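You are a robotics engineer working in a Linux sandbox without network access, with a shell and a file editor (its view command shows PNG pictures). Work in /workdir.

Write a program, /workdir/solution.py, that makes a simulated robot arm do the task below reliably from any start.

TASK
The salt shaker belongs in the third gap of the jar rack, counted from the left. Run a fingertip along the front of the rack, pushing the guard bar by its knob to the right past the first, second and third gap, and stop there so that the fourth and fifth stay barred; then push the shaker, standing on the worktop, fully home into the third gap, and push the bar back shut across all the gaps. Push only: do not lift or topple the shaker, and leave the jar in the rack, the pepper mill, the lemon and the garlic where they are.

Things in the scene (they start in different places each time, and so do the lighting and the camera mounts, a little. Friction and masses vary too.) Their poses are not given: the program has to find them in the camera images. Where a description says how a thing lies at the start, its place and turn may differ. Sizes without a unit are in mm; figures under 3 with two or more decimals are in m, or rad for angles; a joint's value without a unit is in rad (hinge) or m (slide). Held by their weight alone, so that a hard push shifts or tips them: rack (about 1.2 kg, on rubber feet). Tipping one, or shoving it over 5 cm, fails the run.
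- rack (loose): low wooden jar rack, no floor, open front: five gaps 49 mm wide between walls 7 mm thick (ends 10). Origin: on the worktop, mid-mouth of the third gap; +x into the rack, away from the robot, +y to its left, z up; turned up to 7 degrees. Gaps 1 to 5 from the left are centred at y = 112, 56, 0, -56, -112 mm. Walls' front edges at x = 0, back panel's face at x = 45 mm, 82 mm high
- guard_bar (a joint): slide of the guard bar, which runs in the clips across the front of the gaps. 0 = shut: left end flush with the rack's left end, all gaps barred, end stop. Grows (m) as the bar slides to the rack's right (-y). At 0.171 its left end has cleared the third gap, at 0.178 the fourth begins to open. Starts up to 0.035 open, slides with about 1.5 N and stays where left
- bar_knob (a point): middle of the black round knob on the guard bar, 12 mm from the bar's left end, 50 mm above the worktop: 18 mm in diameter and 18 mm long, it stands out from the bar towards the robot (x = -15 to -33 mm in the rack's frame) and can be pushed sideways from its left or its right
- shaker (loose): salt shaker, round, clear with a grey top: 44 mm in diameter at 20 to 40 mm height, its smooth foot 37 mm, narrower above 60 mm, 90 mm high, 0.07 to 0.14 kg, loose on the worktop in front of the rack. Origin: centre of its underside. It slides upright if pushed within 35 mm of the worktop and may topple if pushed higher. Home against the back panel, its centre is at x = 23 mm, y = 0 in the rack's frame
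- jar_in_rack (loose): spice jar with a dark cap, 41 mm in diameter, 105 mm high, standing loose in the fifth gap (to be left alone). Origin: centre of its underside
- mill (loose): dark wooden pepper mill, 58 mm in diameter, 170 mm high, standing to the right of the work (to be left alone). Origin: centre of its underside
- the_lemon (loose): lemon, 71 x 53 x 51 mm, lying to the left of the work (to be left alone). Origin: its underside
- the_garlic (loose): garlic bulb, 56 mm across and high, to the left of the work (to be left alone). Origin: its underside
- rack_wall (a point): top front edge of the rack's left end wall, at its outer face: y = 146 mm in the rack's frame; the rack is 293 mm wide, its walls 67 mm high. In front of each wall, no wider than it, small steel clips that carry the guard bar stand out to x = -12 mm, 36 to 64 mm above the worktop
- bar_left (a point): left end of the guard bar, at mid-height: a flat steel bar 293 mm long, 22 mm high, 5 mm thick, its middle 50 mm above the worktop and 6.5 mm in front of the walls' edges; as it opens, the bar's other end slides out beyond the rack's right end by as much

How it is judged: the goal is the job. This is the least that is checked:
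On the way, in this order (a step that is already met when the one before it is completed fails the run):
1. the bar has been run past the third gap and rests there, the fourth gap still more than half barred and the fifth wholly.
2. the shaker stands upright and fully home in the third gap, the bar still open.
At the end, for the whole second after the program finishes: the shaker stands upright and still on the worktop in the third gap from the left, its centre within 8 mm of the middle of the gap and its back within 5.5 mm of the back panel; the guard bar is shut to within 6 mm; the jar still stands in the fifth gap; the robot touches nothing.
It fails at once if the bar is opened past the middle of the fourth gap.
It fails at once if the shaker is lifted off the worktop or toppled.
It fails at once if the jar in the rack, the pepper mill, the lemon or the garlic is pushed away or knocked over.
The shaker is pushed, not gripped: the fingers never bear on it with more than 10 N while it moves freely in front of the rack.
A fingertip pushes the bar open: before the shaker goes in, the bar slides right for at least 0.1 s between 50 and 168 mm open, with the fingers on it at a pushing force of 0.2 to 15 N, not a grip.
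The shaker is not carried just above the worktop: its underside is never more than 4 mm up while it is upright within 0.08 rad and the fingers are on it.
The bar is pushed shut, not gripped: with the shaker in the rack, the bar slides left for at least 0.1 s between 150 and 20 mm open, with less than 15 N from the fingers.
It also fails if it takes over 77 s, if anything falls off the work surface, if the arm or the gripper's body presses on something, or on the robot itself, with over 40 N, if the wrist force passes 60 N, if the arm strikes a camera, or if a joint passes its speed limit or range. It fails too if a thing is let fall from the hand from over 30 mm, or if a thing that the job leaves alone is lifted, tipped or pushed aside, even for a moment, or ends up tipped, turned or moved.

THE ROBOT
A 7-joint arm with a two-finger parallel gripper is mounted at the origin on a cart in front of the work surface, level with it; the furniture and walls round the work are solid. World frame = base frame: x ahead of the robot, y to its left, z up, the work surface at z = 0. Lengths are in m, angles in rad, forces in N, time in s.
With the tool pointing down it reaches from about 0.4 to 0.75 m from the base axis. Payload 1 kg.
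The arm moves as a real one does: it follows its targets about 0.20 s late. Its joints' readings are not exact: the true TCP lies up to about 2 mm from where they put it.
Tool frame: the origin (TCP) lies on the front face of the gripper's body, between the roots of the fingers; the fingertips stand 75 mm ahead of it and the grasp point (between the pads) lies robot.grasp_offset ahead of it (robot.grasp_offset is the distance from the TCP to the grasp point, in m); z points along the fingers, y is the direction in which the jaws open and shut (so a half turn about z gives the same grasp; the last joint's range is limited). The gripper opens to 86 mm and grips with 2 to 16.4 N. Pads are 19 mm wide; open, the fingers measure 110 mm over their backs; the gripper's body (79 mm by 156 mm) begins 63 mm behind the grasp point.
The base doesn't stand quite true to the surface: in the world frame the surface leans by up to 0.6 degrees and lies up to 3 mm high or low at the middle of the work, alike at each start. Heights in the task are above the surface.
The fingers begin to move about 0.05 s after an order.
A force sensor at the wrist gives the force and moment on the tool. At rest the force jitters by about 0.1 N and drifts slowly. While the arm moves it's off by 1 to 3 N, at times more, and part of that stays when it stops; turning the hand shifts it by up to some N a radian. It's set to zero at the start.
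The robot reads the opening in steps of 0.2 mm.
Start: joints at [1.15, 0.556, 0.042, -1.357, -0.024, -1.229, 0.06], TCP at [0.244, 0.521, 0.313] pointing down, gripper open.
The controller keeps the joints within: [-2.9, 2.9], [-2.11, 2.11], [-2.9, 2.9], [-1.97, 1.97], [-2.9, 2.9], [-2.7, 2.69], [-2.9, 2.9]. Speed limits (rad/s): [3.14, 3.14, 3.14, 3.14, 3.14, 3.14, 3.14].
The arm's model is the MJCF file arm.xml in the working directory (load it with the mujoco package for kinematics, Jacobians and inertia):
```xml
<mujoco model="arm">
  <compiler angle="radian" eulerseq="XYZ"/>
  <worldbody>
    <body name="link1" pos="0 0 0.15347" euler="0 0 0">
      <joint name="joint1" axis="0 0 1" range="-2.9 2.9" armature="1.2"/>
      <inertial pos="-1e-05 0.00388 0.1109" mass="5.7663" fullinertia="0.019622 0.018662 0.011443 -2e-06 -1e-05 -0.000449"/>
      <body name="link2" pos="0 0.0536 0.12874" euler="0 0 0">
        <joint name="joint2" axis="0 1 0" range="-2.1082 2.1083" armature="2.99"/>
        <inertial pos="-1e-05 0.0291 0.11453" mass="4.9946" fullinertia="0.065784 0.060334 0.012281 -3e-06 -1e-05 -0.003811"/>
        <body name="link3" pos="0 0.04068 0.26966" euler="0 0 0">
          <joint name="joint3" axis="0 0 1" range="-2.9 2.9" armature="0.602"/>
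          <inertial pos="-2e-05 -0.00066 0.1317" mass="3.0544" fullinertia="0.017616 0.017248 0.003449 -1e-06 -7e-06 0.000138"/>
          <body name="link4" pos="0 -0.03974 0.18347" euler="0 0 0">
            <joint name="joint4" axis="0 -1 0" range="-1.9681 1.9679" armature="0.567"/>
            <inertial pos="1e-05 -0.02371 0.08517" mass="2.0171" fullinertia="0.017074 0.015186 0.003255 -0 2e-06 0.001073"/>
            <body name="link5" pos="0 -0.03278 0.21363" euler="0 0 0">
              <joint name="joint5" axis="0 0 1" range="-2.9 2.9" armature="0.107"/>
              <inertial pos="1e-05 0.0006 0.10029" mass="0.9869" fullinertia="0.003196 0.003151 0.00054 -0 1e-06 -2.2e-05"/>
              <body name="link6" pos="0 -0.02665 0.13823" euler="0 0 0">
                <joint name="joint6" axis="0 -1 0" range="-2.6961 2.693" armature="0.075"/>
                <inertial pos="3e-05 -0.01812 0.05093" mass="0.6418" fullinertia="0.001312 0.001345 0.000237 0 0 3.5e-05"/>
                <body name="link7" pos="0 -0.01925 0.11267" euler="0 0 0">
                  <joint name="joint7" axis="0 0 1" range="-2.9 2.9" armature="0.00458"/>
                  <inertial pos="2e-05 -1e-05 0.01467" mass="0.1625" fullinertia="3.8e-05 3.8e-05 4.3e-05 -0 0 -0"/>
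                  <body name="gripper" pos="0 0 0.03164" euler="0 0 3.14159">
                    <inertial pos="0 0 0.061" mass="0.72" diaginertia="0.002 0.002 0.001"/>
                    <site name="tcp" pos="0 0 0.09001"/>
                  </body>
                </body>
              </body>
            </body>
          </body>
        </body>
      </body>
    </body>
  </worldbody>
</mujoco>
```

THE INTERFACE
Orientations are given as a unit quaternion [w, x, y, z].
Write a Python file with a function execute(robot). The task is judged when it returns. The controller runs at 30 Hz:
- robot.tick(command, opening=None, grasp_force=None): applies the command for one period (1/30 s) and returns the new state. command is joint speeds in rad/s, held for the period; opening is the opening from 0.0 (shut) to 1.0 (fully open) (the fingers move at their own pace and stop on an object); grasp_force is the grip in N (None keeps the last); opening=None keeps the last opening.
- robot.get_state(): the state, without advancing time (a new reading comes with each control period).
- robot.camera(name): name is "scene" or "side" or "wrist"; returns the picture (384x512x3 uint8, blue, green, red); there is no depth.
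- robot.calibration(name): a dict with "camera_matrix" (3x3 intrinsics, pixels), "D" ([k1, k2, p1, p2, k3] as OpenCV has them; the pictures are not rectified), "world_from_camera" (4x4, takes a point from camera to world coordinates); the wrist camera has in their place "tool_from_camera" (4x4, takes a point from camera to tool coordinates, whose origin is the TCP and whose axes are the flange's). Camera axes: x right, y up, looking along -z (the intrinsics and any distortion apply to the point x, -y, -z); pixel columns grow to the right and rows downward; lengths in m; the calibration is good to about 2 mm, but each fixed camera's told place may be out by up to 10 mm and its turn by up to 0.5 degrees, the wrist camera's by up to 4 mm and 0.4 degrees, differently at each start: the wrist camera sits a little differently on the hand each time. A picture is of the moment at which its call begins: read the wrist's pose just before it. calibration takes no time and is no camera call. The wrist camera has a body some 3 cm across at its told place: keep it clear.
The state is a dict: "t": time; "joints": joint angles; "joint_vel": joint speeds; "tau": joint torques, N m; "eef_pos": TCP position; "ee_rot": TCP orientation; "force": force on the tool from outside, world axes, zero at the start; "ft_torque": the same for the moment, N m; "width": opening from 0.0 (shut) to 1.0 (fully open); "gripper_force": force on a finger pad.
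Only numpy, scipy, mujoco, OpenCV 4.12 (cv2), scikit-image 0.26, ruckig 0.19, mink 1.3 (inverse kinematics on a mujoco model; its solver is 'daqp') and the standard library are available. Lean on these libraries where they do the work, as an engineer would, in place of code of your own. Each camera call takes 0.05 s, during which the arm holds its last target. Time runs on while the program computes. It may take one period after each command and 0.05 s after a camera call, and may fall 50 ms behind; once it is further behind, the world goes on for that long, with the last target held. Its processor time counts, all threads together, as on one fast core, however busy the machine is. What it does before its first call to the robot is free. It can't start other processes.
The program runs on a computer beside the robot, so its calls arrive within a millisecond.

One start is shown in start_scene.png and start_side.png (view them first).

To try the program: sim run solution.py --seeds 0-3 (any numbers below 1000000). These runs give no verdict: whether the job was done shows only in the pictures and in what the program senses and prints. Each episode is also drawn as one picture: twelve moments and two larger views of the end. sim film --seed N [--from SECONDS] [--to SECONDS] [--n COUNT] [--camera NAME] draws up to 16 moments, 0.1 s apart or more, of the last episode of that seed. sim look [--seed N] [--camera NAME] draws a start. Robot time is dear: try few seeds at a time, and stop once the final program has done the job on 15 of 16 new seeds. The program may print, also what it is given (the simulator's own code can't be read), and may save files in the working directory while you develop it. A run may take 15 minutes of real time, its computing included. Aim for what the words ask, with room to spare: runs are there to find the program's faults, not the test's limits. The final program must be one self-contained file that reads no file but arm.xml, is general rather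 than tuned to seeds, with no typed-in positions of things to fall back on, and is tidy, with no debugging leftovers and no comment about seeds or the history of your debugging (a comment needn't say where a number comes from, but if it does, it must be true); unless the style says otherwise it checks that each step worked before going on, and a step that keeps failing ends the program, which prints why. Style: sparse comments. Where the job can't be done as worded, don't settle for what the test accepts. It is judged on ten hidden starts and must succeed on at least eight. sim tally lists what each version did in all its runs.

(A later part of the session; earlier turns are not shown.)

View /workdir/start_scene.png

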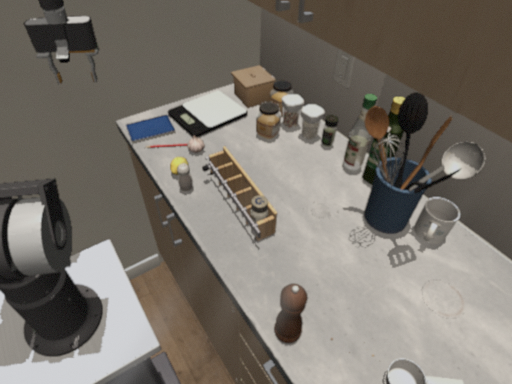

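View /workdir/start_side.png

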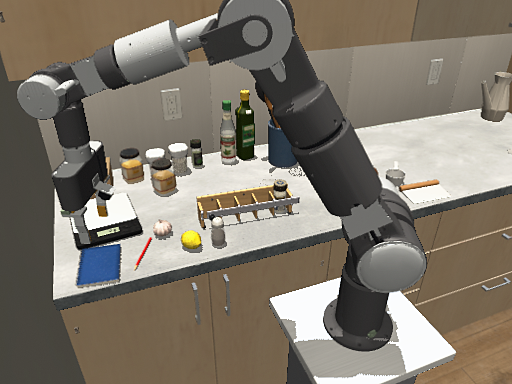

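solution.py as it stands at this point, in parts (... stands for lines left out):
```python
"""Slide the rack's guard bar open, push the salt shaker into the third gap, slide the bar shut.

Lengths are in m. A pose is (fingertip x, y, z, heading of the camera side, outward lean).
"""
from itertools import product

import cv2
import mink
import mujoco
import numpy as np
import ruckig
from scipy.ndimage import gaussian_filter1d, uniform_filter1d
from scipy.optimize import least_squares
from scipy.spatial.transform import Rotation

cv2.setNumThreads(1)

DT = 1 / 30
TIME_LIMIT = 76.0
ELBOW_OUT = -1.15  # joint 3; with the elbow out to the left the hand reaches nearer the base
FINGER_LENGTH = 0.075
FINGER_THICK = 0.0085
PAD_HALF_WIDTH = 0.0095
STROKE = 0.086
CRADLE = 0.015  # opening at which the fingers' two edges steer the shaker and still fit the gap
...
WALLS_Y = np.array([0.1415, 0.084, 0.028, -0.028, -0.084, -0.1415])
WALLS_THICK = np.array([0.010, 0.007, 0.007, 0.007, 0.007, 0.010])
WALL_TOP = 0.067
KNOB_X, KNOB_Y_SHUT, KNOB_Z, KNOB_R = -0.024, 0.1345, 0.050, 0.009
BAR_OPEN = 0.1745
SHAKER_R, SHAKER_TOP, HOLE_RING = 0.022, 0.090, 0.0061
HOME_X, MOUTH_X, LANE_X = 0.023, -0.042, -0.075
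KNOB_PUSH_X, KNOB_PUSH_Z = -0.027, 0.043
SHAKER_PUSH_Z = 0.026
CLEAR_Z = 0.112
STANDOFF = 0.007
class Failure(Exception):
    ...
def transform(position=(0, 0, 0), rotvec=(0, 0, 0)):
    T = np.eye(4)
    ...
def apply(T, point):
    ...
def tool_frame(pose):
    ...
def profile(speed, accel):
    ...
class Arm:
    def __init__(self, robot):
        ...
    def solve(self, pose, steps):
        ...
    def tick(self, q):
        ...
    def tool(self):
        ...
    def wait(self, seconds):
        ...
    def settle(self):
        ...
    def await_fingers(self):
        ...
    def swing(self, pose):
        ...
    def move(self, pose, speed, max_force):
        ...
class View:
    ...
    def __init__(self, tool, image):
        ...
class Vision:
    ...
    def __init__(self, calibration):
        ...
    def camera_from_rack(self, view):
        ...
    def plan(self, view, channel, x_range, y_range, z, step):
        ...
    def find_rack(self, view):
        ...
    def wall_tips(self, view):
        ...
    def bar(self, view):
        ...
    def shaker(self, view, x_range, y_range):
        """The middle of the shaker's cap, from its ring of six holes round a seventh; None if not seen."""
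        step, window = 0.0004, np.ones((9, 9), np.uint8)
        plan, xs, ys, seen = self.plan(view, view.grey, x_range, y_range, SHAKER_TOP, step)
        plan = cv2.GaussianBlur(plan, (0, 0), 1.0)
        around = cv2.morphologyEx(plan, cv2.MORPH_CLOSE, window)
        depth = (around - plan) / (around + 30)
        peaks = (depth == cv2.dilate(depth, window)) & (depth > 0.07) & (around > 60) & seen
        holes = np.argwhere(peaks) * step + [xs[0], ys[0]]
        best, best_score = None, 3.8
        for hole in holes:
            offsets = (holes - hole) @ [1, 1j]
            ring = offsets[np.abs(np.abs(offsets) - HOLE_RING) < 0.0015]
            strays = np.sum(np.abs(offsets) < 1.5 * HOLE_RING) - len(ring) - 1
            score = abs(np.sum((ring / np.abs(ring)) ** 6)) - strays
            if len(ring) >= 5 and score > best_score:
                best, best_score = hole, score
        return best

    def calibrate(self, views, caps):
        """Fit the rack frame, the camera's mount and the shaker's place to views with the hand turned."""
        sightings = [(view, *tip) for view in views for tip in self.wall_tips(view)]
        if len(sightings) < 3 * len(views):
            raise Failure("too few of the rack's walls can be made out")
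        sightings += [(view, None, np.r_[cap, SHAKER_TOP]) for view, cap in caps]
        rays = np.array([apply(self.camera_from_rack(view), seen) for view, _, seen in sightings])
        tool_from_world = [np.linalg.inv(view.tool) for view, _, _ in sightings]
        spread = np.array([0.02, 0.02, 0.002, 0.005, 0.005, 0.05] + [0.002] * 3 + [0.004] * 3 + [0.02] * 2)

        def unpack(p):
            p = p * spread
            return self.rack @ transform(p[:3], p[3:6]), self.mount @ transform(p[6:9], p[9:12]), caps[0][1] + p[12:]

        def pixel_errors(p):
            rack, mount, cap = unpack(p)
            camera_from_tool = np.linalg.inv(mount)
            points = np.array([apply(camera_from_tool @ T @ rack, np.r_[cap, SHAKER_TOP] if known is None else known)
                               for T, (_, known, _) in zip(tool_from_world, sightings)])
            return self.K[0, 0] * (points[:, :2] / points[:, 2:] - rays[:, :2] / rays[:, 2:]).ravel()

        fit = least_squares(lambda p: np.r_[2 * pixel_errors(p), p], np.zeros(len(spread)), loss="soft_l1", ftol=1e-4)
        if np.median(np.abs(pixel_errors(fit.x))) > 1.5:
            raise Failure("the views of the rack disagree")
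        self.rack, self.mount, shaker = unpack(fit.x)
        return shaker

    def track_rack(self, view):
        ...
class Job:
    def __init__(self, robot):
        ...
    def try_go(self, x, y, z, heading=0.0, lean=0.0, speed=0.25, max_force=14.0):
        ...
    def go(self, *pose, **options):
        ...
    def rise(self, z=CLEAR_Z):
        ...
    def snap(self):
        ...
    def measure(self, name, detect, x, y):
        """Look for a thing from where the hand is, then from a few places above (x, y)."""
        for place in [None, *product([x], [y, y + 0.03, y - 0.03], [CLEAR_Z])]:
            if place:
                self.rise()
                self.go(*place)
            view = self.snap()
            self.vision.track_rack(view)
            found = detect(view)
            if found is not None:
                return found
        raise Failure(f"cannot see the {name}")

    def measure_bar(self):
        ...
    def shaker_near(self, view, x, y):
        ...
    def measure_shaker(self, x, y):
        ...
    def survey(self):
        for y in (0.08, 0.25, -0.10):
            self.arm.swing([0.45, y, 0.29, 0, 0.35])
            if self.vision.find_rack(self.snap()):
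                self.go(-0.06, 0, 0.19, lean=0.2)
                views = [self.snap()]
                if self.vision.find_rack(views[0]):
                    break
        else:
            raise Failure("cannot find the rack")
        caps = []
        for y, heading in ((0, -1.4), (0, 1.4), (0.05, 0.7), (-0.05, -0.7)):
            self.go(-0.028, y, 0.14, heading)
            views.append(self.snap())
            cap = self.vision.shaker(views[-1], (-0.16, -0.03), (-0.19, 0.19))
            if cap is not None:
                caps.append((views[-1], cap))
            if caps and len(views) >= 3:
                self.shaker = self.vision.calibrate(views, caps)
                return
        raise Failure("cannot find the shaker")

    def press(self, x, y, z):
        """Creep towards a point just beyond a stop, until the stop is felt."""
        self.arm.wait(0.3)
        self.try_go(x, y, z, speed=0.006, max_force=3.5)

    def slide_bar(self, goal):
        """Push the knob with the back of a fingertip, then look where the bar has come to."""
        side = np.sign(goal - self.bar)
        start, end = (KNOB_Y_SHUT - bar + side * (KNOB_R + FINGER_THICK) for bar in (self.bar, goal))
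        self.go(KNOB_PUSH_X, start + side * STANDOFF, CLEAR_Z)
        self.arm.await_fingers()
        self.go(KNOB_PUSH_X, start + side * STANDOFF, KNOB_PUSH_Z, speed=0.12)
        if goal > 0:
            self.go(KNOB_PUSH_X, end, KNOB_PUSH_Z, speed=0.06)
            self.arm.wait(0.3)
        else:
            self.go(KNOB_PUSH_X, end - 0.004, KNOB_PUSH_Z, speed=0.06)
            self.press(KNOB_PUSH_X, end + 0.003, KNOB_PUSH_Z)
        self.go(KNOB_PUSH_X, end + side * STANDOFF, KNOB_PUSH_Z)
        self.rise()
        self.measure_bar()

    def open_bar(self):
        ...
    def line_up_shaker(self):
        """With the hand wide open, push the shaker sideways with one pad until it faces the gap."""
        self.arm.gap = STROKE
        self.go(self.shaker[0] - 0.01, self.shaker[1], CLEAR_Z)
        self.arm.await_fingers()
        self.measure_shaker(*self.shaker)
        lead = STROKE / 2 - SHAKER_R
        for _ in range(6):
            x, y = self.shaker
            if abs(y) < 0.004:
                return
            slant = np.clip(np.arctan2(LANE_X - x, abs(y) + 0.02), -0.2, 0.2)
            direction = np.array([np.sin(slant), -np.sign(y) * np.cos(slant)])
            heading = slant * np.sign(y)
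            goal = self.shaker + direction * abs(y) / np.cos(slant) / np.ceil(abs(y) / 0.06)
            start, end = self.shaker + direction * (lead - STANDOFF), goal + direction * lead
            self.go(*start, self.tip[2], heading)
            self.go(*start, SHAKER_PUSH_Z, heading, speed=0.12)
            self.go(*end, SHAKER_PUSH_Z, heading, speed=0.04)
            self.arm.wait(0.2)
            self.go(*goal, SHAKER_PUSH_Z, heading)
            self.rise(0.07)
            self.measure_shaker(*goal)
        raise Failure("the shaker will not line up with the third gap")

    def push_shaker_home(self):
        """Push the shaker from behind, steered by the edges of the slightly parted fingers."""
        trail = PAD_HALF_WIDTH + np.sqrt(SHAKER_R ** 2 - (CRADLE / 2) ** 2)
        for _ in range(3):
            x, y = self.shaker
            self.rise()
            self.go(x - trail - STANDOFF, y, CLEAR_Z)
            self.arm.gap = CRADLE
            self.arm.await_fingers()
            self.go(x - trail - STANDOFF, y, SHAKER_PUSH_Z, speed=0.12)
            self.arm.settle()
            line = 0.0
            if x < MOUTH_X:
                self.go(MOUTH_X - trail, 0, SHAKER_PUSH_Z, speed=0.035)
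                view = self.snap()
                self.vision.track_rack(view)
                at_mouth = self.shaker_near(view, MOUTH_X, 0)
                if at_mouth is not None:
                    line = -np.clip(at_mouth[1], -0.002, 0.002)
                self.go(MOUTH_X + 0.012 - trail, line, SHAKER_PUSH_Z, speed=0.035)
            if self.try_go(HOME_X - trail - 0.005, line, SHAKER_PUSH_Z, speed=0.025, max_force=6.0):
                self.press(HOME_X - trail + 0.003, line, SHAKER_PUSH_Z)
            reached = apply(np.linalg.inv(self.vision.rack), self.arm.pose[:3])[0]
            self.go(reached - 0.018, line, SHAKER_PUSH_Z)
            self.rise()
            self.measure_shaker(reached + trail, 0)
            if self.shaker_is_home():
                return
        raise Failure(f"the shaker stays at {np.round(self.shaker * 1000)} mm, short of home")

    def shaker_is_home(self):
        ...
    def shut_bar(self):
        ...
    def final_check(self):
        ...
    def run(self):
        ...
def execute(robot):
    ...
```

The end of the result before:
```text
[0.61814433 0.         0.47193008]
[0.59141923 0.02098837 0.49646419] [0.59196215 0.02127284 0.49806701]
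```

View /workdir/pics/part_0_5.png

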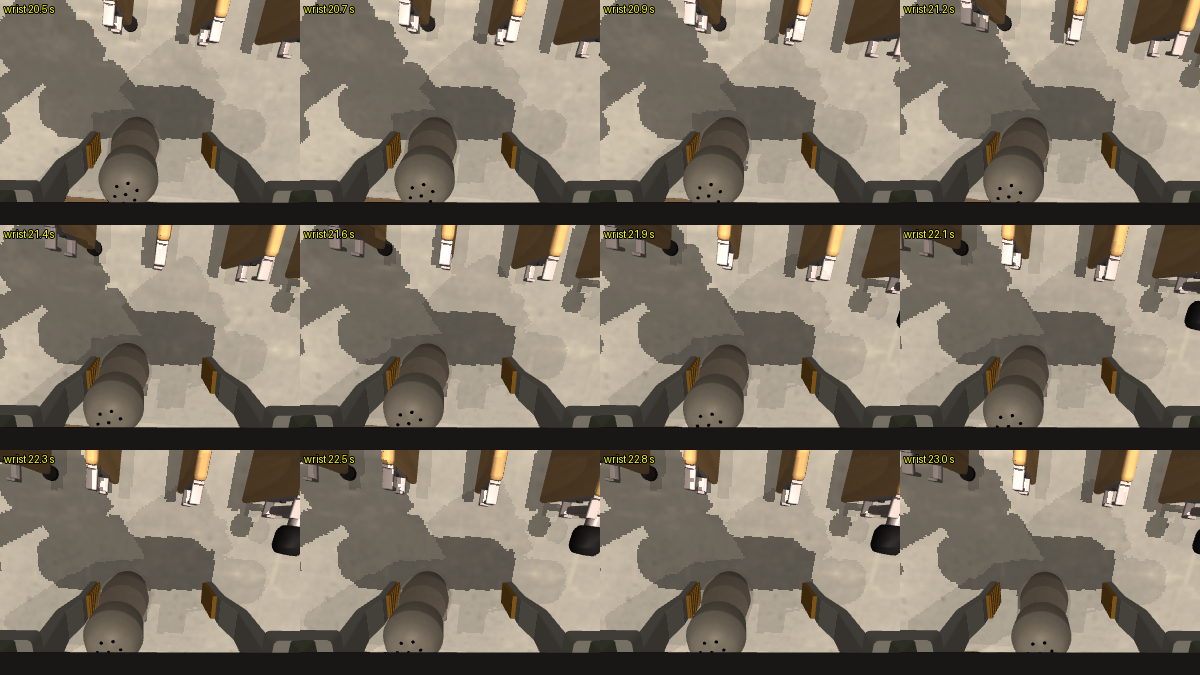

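```bash
cd /workdir; python3 - <<'E'
s=open('solution.py').read()
a=s.index("        peaks = (depth ==");b=s.index("    def calibrate")
s=s[:a]+'''        holes = np.argwhere((depth == cv2.dilate(depth, window)) & (depth > 0.08) & seen)
        if not len(holes):
            return None
        angles = np.radians(np.arange(0, 360, 5))
        ring = HOLE_RING / step * np.array([np.cos(angles), np.sin(angles)])[:, None, :]
        on_ring = map_coordinates(cv2.dilate(depth, window[:3, :3]) * seen, holes.T[..., None] + ring, order=1)
        inside = map_coordinates(depth, holes.T[..., None] + ring / 2, order=1)
        faintest = on_ring.reshape(len(holes), 6, -1).min(axis=1).max(axis=1)
        score = np.minimum(faintest, depth[tuple(holes.T)]) - 2 * inside.mean(axis=1)
        return holes[score.argmax()] * step + [xs[0], ys[0]] if score.max() > 0.06 else None

'''+s[b:]
s=s.replace("gaussian_filter1d, uniform","gaussian_filter1d, map_coordinates, uniform")
s=s.replace('''((0, -1.4), (0, 1.4), (0.05, 0.7), (-0.05, -0.7)):
            self.go(-0.028, y, 0.14, heading)''','''((-0.04, -1.4), (0.04, 1.4), (0.10, 0.7), (-0.08, -0.7)):
            self.go(-0.045, y, 0.15, heading, lean=0.2)''')
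s=s.replace("        for y in (0.08, 0.25, -0.10):",'''        """Find the rack and the shaker. The lean keeps the wrist clear of the wall cabinet."""
        for y in (0.08, 0.25, -0.10):''')
s=s.replace("np.ceil(abs(y) / 0.06)","np.ceil(abs(y) / 0.05)")
s=s.replace("self.press(HOME_X - trail + 0.003","self.press(HOME_X - trail + 0.004").replace("HOME_X - trail - 0.005","HOME_X - trail - 0.003")
s=s.replace("self.go(reached - 0.018, line, SHAKER_PUSH_Z)","self.go(reached - 0.022, line, SHAKER_PUSH_Z, speed=0.035)")
s=s.replace("self.go(KNOB_PUSH_X, end + side * STANDOFF, KNOB_PUSH_Z)","self.go(KNOB_PUSH_X, end + side * STANDOFF, KNOB_PUSH_Z, speed=0.025)")
open('solution.py','w').write(s)
E
cat > dev/t2.py <<'E'
import sys,pickle,glob
src=open('solution.py').read().replace("        return holes[score.argmax()]","        self.sc=np.sort(score)[::-1][:2]\n        return holes[score.argmax()]")
exec(src)
np.set_printoptions(precision=3,suppress=True)
for f in sys.argv[1:]:
    c,log,pics=pickle.load(open(f,'rb'));V=Vision(c['wrist'])
    for p in pics[1:]:
        V.rack,V.mount=pics[-1]['rack'],pics[-1]['mount'];r=V.shaker(View(p['T'],p['im']),(-.16,.07),(-.19,.19));print(round(p['t'],1),None if r is None else r*1e3,V.sc)
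E
python3 dev/t2.py dev/r_139113.pkl
cat solution.py dev/wrap.py > dev/run.py; for s in 6 18 27 28; do sim run dev/run.py --seeds $s; done
```

```text
4.0 None [0.02  0.014]
6.0 None [0.035 0.006]
8.9 [-94. 120.] [0.282 0.01 ]
10.9 None [-0.002 -0.003]
17.0 [-95.2 121.2] [0.132 0.026]
18.7 [-94.4 119.2] [0.317 0.075]
24.2 [-91.6  60. ] [0.329 0.007]
28.5 [-83.6  33.2] [0.399 0.011]
32.9 [-78.4   0.8] [0.378 0.002]
38.3 [-43.6  -1.6] [0.492 0.012]
44.6 [23.6 -0.8] [0.339 0.022]
45.2 [23.6 -0.8] [0.331 0.026]
53.5 [23.6 -2. ] [0.291 0.002]
54.9 [23.6 -1.2] [0.329 0.033]
seed 6: ran (52.03 s)
  peaks (forces smoothed over 0.04 s; joint_speed as a share of its limit): {'wrist_N': 4.53, 'joint_speed': 0.6}
  printed:
       6.0 shaker [-85.6 -88.4]
       8.8 shaker None
       8.8 calibrate [-83. -90.] rack [498.51 -20.17   1.72  -0.07   0.    -1.69] mount [-1.23 -1.18  1.23 -0.08 -0.1   0.04]
       10.8 track_rack [0.7 0.5]
       10.8 bar 26.7
       17.0 track_rack [-0.4 -0.1]
       17.0 bar 174.4
    17.0 s open_bar: bar 174.4 mm open, shaker at (-83.0, -90.0) mm
       18.5 track_rack [-0.4 -0.2]
       18.5 shaker [-83.  -90.4]
       23.6 track_rack [ 0.1 -0. ]
       23.6 shaker [-76.1 -47.2]
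       28.3 track_rack [0.2 0.1]
       28.3 shaker [-77.3  -1.6]
    28.3 s line_up_shaker: bar 174.4 mm open, shaker at (-77.3, -1.6) mm
       33.7 track_rack [0. 0.]
       33.7 shaker [-43.6  -0.8]
       40.2 track_rack [ 0.1 -0. ]
       40.2 shaker [23.3 -0.8]
    40.2 s push_shaker_home: bar 174.4 mm open, shaker at (23.3, -0.8) mm
       40.8 track_rack [0. 0.]
       40.8 bar 174.4
       49.2 track_rack [-0.   1.4]
       49.2 bar -0.3
    49.2 s shut_bar: bar -0.3 mm open, shaker at (23.3, -0.8) mm
       50.6 track_rack [-0.2 -0.2]
       50.6 shaker [23.4 -2.4]
    50.6 s final_check: bar -0.3 mm open, shaker at (23.4, -2.4) mm
    Done.
    tag 149071
seed 6 drawn, picture: /workdir/pics/film_5_6.png
1 run
seed 18: ran (51.85 s, 0.05 s of it while the program computed)
  peaks (forces smoothed over 0.04 s; joint_speed as a share of its limit): {'wrist_N': 4.17, 'joint_speed': 0.58}
  printed:
       5.9 shaker None
       8.7 shaker [-81.6  82. ]
       8.7 calibrate [-83.4  83.8] rack [480.47 137.26   1.87  -0.15   0.    -1.85] mount [-0.63 -2.19  1.06  0.08 -0.1   0.03]
       10.7 track_rack [-0.9  0.8]
       10.7 bar 26.4
       16.9 track_rack [ 0.5 -0.6]
       16.9 bar 173.8
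    16.9 s open_bar: bar 173.8 mm open, shaker at (-83.4, 83.8) mm
       18.5 track_rack [-0.2 -0.2]
       18.5 shaker [-84.2  84.2]
       23.5 track_rack [-0.1  0. ]
       23.5 shaker [-78.1  43.7]
       28.1 track_rack [-0.1 -0.1]
       28.1 shaker [-76.8   1.2]
    28.1 s line_up_shaker: bar 173.8 mm open, shaker at (-76.8, 1.2) mm
       33.5 track_rack [-0.4  0.3]
       33.5 shaker [-44.4   0.4]
       40.0 track_rack [0.7 0.1]
       40.0 shaker [23.6 -1.6]
    40.0 s push_shaker_home: bar 173.8 mm open, shaker at (23.6, -1.6) mm
       40.6 track_rack [ 0. -0.]
       40.6 bar 174.1
       49.0 track_rack [0.1 1.2]
       49.0 bar -0.0
    49.0 s shut_bar: bar -0.0 mm open, shaker at (23.6, -1.6) mm
       50.4 track_rack [ 0.1 -0.3]
       50.4 shaker [23.4 -2.8]
    50.4 s final_check: bar -0.0 mm open, shaker at (23.4, -2.8) mm
    Done.
    tag 137417
seed 18 drawn, picture: /workdir/pics/film_6_18.png
1 run
seed 27: ran (52.93 s)
  peaks (forces smoothed over 0.04 s; joint_speed as a share of its limit): {'wrist_N': 5.26, 'joint_speed': 0.59}
  printed:
       5.9 shaker [-96.  -92.8]
       8.8 shaker None
       8.8 calibrate [-90.9 -98.2] rack [536.76 172.55  -0.36  -0.06   0.    -0.8 ] mount [-2.06 -0.26 -0.45 -0.21 -0.33 -0.03]
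       10.8 track_rack [-0.3  0.8]
       10.8 bar 2.0
       17.6 track_rack [-0.2 -0.6]
       17.6 bar 173.7
    17.6 s open_bar: bar 173.7 mm open, shaker at (-90.9, -98.2) mm
       19.2 track_rack [0. 0.]
       19.2 shaker [-91.7 -98.6]
       24.4 track_rack [0. 0.]
       24.4 shaker [-87.2 -49.7]
       29.2 track_rack [0. 0.]
       29.2 shaker [-77.7  -0.4]
    29.2 s line_up_shaker: bar 173.7 mm open, shaker at (-77.7, -0.4) mm
       34.6 track_rack [0. 0.]
       34.6 shaker [-43.2  -0.8]
       41.1 track_rack [0. 0.]
       41.1 shaker [22.9 -0.8]
    41.1 s push_shaker_home: bar 173.7 mm open, shaker at (22.9, -0.8) mm
       41.7 track_rack [0. 0.]
       41.7 bar 174.0
       50.1 track_rack [0.3 0.5]
       50.1 bar -0.2
    50.1 s shut_bar: bar -0.2 mm open, shaker at (22.9, -0.8) mm
       51.5 track_rack [-0.2 -0.4]
       51.5 shaker [23.  -1.2]
    51.5 s final_check: bar -0.2 mm open, shaker at (23.0, -1.2) mm
    Done.
    tag 143264
seed 27 drawn, picture: /workdir/pics/film_7_27.png
1 run
seed 28: ran (52.28 s, 0.07 s of it while the program computed)
  peaks (forces smoothed over 0.04 s; joint_speed as a share of its limit): {'wrist_N': 5.41, 'joint_speed': 0.58}
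  printed:
       6.0 shaker None
       8.8 shaker [-87.6  71.2]
       8.8 calibrate [-85.7  68.1] rack [543.34 168.96  -0.26  -0.19   0.01  -6.4 ] mount [ 1.48  1.26  0.02 -0.3  -0.13 -0.12]
       10.8 track_rack [-0.4  0.9]
       10.8 bar 2.9
       17.6 track_rack [-0.2 -0.7]
       17.6 bar 173.5
    17.6 s open_bar: bar 173.5 mm open, shaker at (-85.7, 68.1) mm
       19.2 track_rack [0. 0.]
       19.2 shaker [-85.7  68.9]
       24.0 track_rack [0. 0.]
       24.0 shaker [-82.8  35.6]
       28.4 track_rack [0. 0.]
       28.4 shaker [-79.4   0.8]
    28.4 s line_up_shaker: bar 173.5 mm open, shaker at (-79.4, 0.8) mm
       33.9 track_rack [0. 0.]
       33.9 shaker [-44.4   0. ]
       40.4 track_rack [0.  0.1]
       40.4 shaker [22.4 -1.2]
    40.4 s push_shaker_home: bar 173.5 mm open, shaker at (22.4, -1.2) mm
       41.0 track_rack [-0.  -0.1]
       41.0 bar 173.5
       49.4 track_rack [0.7 1.1]
       49.4 bar -0.3
    49.4 s shut_bar: bar -0.3 mm open, shaker at (22.4, -1.2) mm
       50.8 track_rack [-0.2 -0.3]
       50.8 shaker [22.2 -2. ]
    50.8 s final_check: bar -0.3 mm open, shaker at (22.2, -2.0) mm
    Done.
    tag 128172
seed 28 drawn, picture: /workdir/pics/film_8_28.png
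1 run
```

```bash
cd /workdir; cat > dev/diff.py <<'E'
import sys,pickle,cv2,numpy as np
rows=[]
for t in sys.argv[1:]:
    c,log,p=pickle.load(open(f'dev/r_{t}.pkl','rb'))
    a,b=(cv2.resize(x['scene'][90:360,100:370],(384,384)) for x in(p[0],p[-1]))
    rows.append(np.hstack([cv2.convertScaleAbs(cv2.absdiff(a,b),alpha=3),p[4]['im'][:,:384],p[6]['im'],p[-1]['im'][:,40:424]]))
cv2.imwrite('dev/v.png',np.vstack(rows))
E
python3 dev/diff.py 149071 137417 143264 128172
```

View /workdir/dev/v.png

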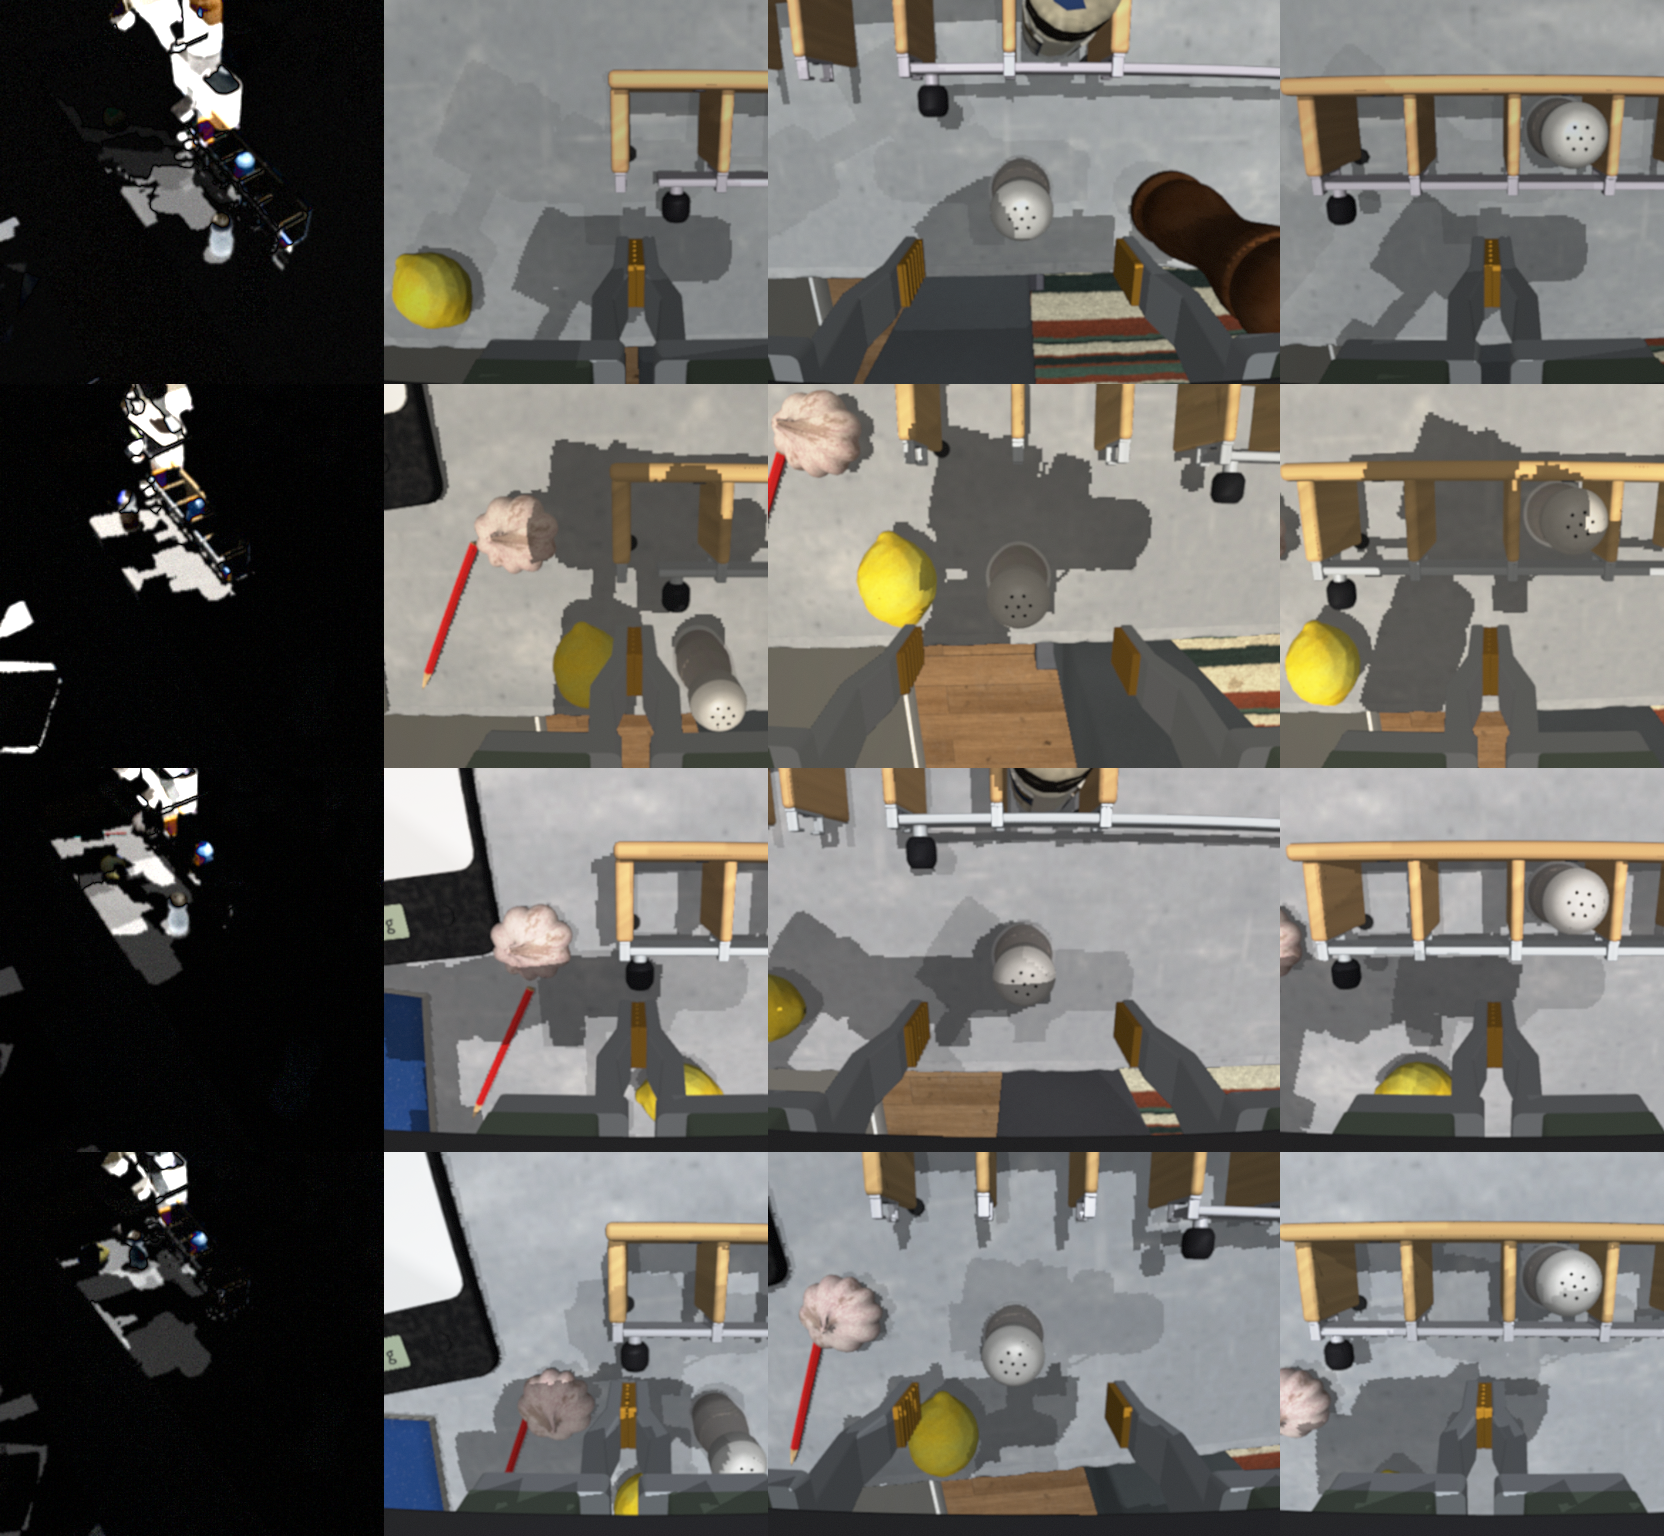

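```bash
cd /workdir; python3 - <<'E'
s=open('solution.py').read()
def rep(a,b):
    global s
    assert s.count(a)==1,a
    s=s.replace(a,b)
rep("speed=0.006, max_force=3.5","speed=0.005, max_force=2.5")
rep("end - 0.004, KNOB","end - 0.002, KNOB")
rep("end + 0.003, KNOB","end + 0.001, KNOB")
rep("        lead = STROKE / 2 - SHAKER_R\n","")
rep("""            start, end = self.shaker + direction * (lead""","""            # Wide, the hand's body overhangs less behind the shaker; narrow, the idle finger runs less far ahead.
            self.arm.gap = min(STROKE, 2 * (SHAKER_R + STANDOFF) + 0.002 + abs(goal[1]))
            lead = self.arm.gap / 2 - SHAKER_R
            start, end = self.shaker + direction * (lead""")
rep("""            self.go(*start, self.tip[2], heading)
""","""            self.go(*start, self.tip[2], heading)
            self.arm.await_fingers()
""")
rep("With the hand wide open,","With the hand open,")
rep("""        for place in [None, *product([x], [y, y + 0.03, y - 0.03], [CLEAR_Z])]:
            if place:
                self.rise()
                self.go(*place)""","""        for aside in (None, 0.0, 0.03, -0.03):
            if aside is not None:
                self.rise()
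                self.go(x, y + aside, CLEAR_Z)""")
rep("from itertools import product\n\n","")
rep("score.max() > 0.06","score.max() > 0.09")
open('solution.py','w').write(s)
E
cat solution.py dev/wrap.py > dev/run.py; for s in 11 20 24 25; do sim run dev/run.py --seeds $s; done | tee dev/out.txt; T=$(awk '/tag/{print $2}' dev/out.txt); python3 dev/diff.py $T; for t in $T; do python3 dev/t2.py dev/r_$t.pkl | head -3; done
```

View /workdir/dev/v.png

```text
seed 11: ran (46.57 s, 0.07 s of it while the program computed)
  peaks (forces smoothed over 0.04 s; joint_speed as a share of its limit): {'wrist_N': 3.74, 'joint_speed': 0.61}
  printed:
       6.1 shaker None
       9.0 shaker [-72.8  30.4]
       9.0 calibrate [-77.8  28.1] rack [517.2  -66.71  -0.44  -0.48   0.03  -6.64] mount [-1.02 -2.96 -0.99  0.01 -0.31 -0.06]
       11.0 track_rack [-0.3  0.6]
       11.0 bar 12.4
       17.5 track_rack [ 0.2 -0. ]
       17.5 bar 174.5
    17.5 s open_bar: bar 174.5 mm open, shaker at (-77.8, 28.1) mm
       19.0 track_rack [-0.2 -0.2]
       19.0 shaker [-78.2  28.9]
       23.4 track_rack [-0.2  0.2]
       23.4 shaker [-75.9   1.2]
    23.4 s line_up_shaker: bar 174.5 mm open, shaker at (-75.9, 1.2) mm
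       28.6 track_rack [0.  0.4]
       28.6 shaker [-44.8   0.8]
       35.4 track_rack [ 0.4 -0.4]
       35.4 shaker [22.5 -1.2]
    35.4 s push_shaker_home: bar 174.5 mm open, shaker at (22.5, -1.2) mm
       35.9 track_rack [ 0. -0.]
       35.9 bar 174.7
       43.7 track_rack [-0.2  0.2]
       43.7 bar -0.2
    43.7 s shut_bar: bar -0.2 mm open, shaker at (22.5, -1.2) mm
       45.1 track_rack [ 0.1 -0.1]
       45.1 shaker [22.6 -1.6]
    45.1 s final_check: bar -0.2 mm open, shaker at (22.6, -1.6) mm
    Done.
    tag 116950
seed 11 drawn, picture: /workdir/pics/film_9_11.png
1 run
seed 20: ran (46.93 s, 0.06 s of it while the program computed)
  peaks (forces smoothed over 0.04 s; joint_speed as a share of its limit): {'wrist_N': 2.94, 'joint_speed': 0.61}
  printed:
       6.0 shaker [-82.4  -8. ]
       8.9 shaker [-81.2 -13.2]
       8.9 calibrate [-82.2 -11.9] rack [506.88 -44.32   1.59   0.07   0.42   0.31] mount [-0.34 -1.07  1.17 -0.07 -0.08 -0.01]
       10.9 track_rack [1.2 0.7]
       10.9 bar 24.5
       17.0 track_rack [-0.7 -0.2]
       17.0 bar 174.3
    17.0 s open_bar: bar 174.3 mm open, shaker at (-82.2, -11.9) mm
       18.4 track_rack [-0.4 -0.3]
       18.4 shaker None
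       19.5 track_rack [0. 0.]
       19.5 shaker [-81.8 -11.9]
       23.7 track_rack [0. 0.]
       23.7 shaker [-80.1   0. ]
    23.7 s line_up_shaker: bar 174.3 mm open, shaker at (-80.1, 0.0) mm
       29.0 track_rack [0. 0.]
       29.0 shaker [-43.6   0.4]
       35.7 track_rack [0.6 0.1]
       35.7 shaker [22.9 -0.4]
    35.7 s push_shaker_home: bar 174.3 mm open, shaker at (22.9, -0.4) mm
       36.3 track_rack [0. 0.]
       36.3 bar 174.2
       44.1 track_rack [0.2 0.3]
       44.1 bar -0.2
    44.1 s shut_bar: bar -0.2 mm open, shaker at (22.9, -0.4) mm
       45.5 track_rack [-0.2 -0. ]
       45.5 shaker [23.  -0.8]
    45.5 s final_check: bar -0.2 mm open, shaker at (23.0, -0.8) mm
    Done.
    tag 118656
seed 20 drawn, picture: /workdir/pics/film_10_20.png
1 run
seed 24: ran (51.29 s, 0.06 s of it while the program computed)
  peaks (forces smoothed over 0.04 s; joint_speed as a share of its limit): {'wrist_N': 3.89, 'joint_speed': 0.6}
  printed:
       5.9 shaker None
       8.8 shaker [-86.4  77.2]
       8.8 calibrate [-81.5  76.7] rack [529.93  -3.71  -0.33  -0.12  -0.     0.2 ] mount [ 2.47  2.91  0.12 -0.08  0.04  0.  ]
       10.8 track_rack [0.3 0.5]
       10.8 bar 1.6
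       17.6 track_rack [-0.5 -0.2]
       17.6 bar 174.3
    17.6 s open_bar: bar 174.3 mm open, shaker at (-81.5, 76.7) mm
       19.2 track_rack [0.2 0. ]
       19.2 shaker [-81.9  77.1]
       24.1 track_rack [-0.4  0.1]
       24.1 shaker [-78.8  39.3]
       28.4 track_rack [-0.1 -0.1]
       28.4 shaker [-73.1   1.6]
    28.4 s line_up_shaker: bar 174.3 mm open, shaker at (-73.1, 1.6) mm
       33.5 track_rack [0. 0.]
       33.5 shaker [-44.4   0.8]
       40.1 track_rack [ 0.4 -0.1]
       40.1 shaker [22.3 -1.2]
    40.1 s push_shaker_home: bar 174.3 mm open, shaker at (22.3, -1.2) mm
       40.6 track_rack [0. 0.]
       40.6 bar 174.4
       48.4 track_rack [0.3 0.2]
       48.4 bar -0.2
    48.4 s shut_bar: bar -0.2 mm open, shaker at (22.3, -1.2) mm
       49.8 track_rack [-0.3 -0.2]
       49.8 shaker [22.6 -1.6]
    49.8 s final_check: bar -0.2 mm open, shaker at (22.6, -1.6) mm
    Done.
    tag 129482
seed 24 drawn, picture: /workdir/pics/film_11_24.png
1 run
seed 25: ran (50.98 s, 0.07 s of it while the program computed)
  peaks (forces smoothed over 0.04 s; joint_speed as a share of its limit): {'wrist_N': 3.45, 'joint_speed': 0.6}
  printed:
       6.0 shaker [-90.8 -64.8]
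       8.9 shaker None
       8.9 calibrate [-92.9 -65.2] rack [514.68 -33.68   0.49  -0.13   0.    -1.76] mount [ 1.98 -1.61  0.13 -0.03  0.08  0.04]
       10.9 track_rack [0.3 0.3]
       10.9 bar 17.7
       17.2 track_rack [-0.4  0. ]
       17.2 bar 174.5
    17.2 s open_bar: bar 174.5 mm open, shaker at (-92.9, -65.2) mm
       18.7 track_rack [0. 0.]
       18.7 shaker [-93.7 -66. ]
       23.6 track_rack [0. 0.]
       23.6 shaker [-88.6 -33.8]
       27.7 track_rack [0. 0.]
       27.7 shaker [-81.   -1.2]
    27.7 s line_up_shaker: bar 174.5 mm open, shaker at (-81.0, -1.2) mm
       33.0 track_rack [-0.6  0.2]
       33.0 shaker [-44.    0.4]
       39.8 track_rack [ 0.7 -0.2]
       39.8 shaker [22.9 -0.8]
    39.8 s push_shaker_home: bar 174.5 mm open, shaker at (22.9, -0.8) mm
       40.3 track_rack [-0.  0.]
       40.3 bar 174.6
       48.1 track_rack [0.3 0.1]
       48.1 bar -0.1
    48.1 s shut_bar: bar -0.1 mm open, shaker at (22.9, -0.8) mm
       49.5 track_rack [-0.2 -0.1]
       49.5 shaker [22.6 -1.2]
    49.5 s final_check: bar -0.1 mm open, shaker at (22.6, -1.2) mm
    Done.
    tag 120638
seed 25 drawn, picture: /workdir/pics/film_12_25.png
1 run
4.1 [-78.   28.4] [0.205 0.074]
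6.1 None [0.029 0.025]
9.0 [-77.6  27.6] [0.28 0.13]
4.1 None [ 0. -0.]
6.0 [-83.2 -12.4] [0.201 0.077]
8.9 [-83.2 -12.8] [0.206 0.025]
4.0 [-82.   77.2] [0.201 0.053]
5.9 None [0.018 0.003]
8.8 [-81.6  76.4] [0.275 0.005]
4.0 [-93.2 -66.4] [0.202 0.097]
6.0 [-93.2 -65.6] [0.251 0.042]
8.9 None [ 0.002 -0.001]
```

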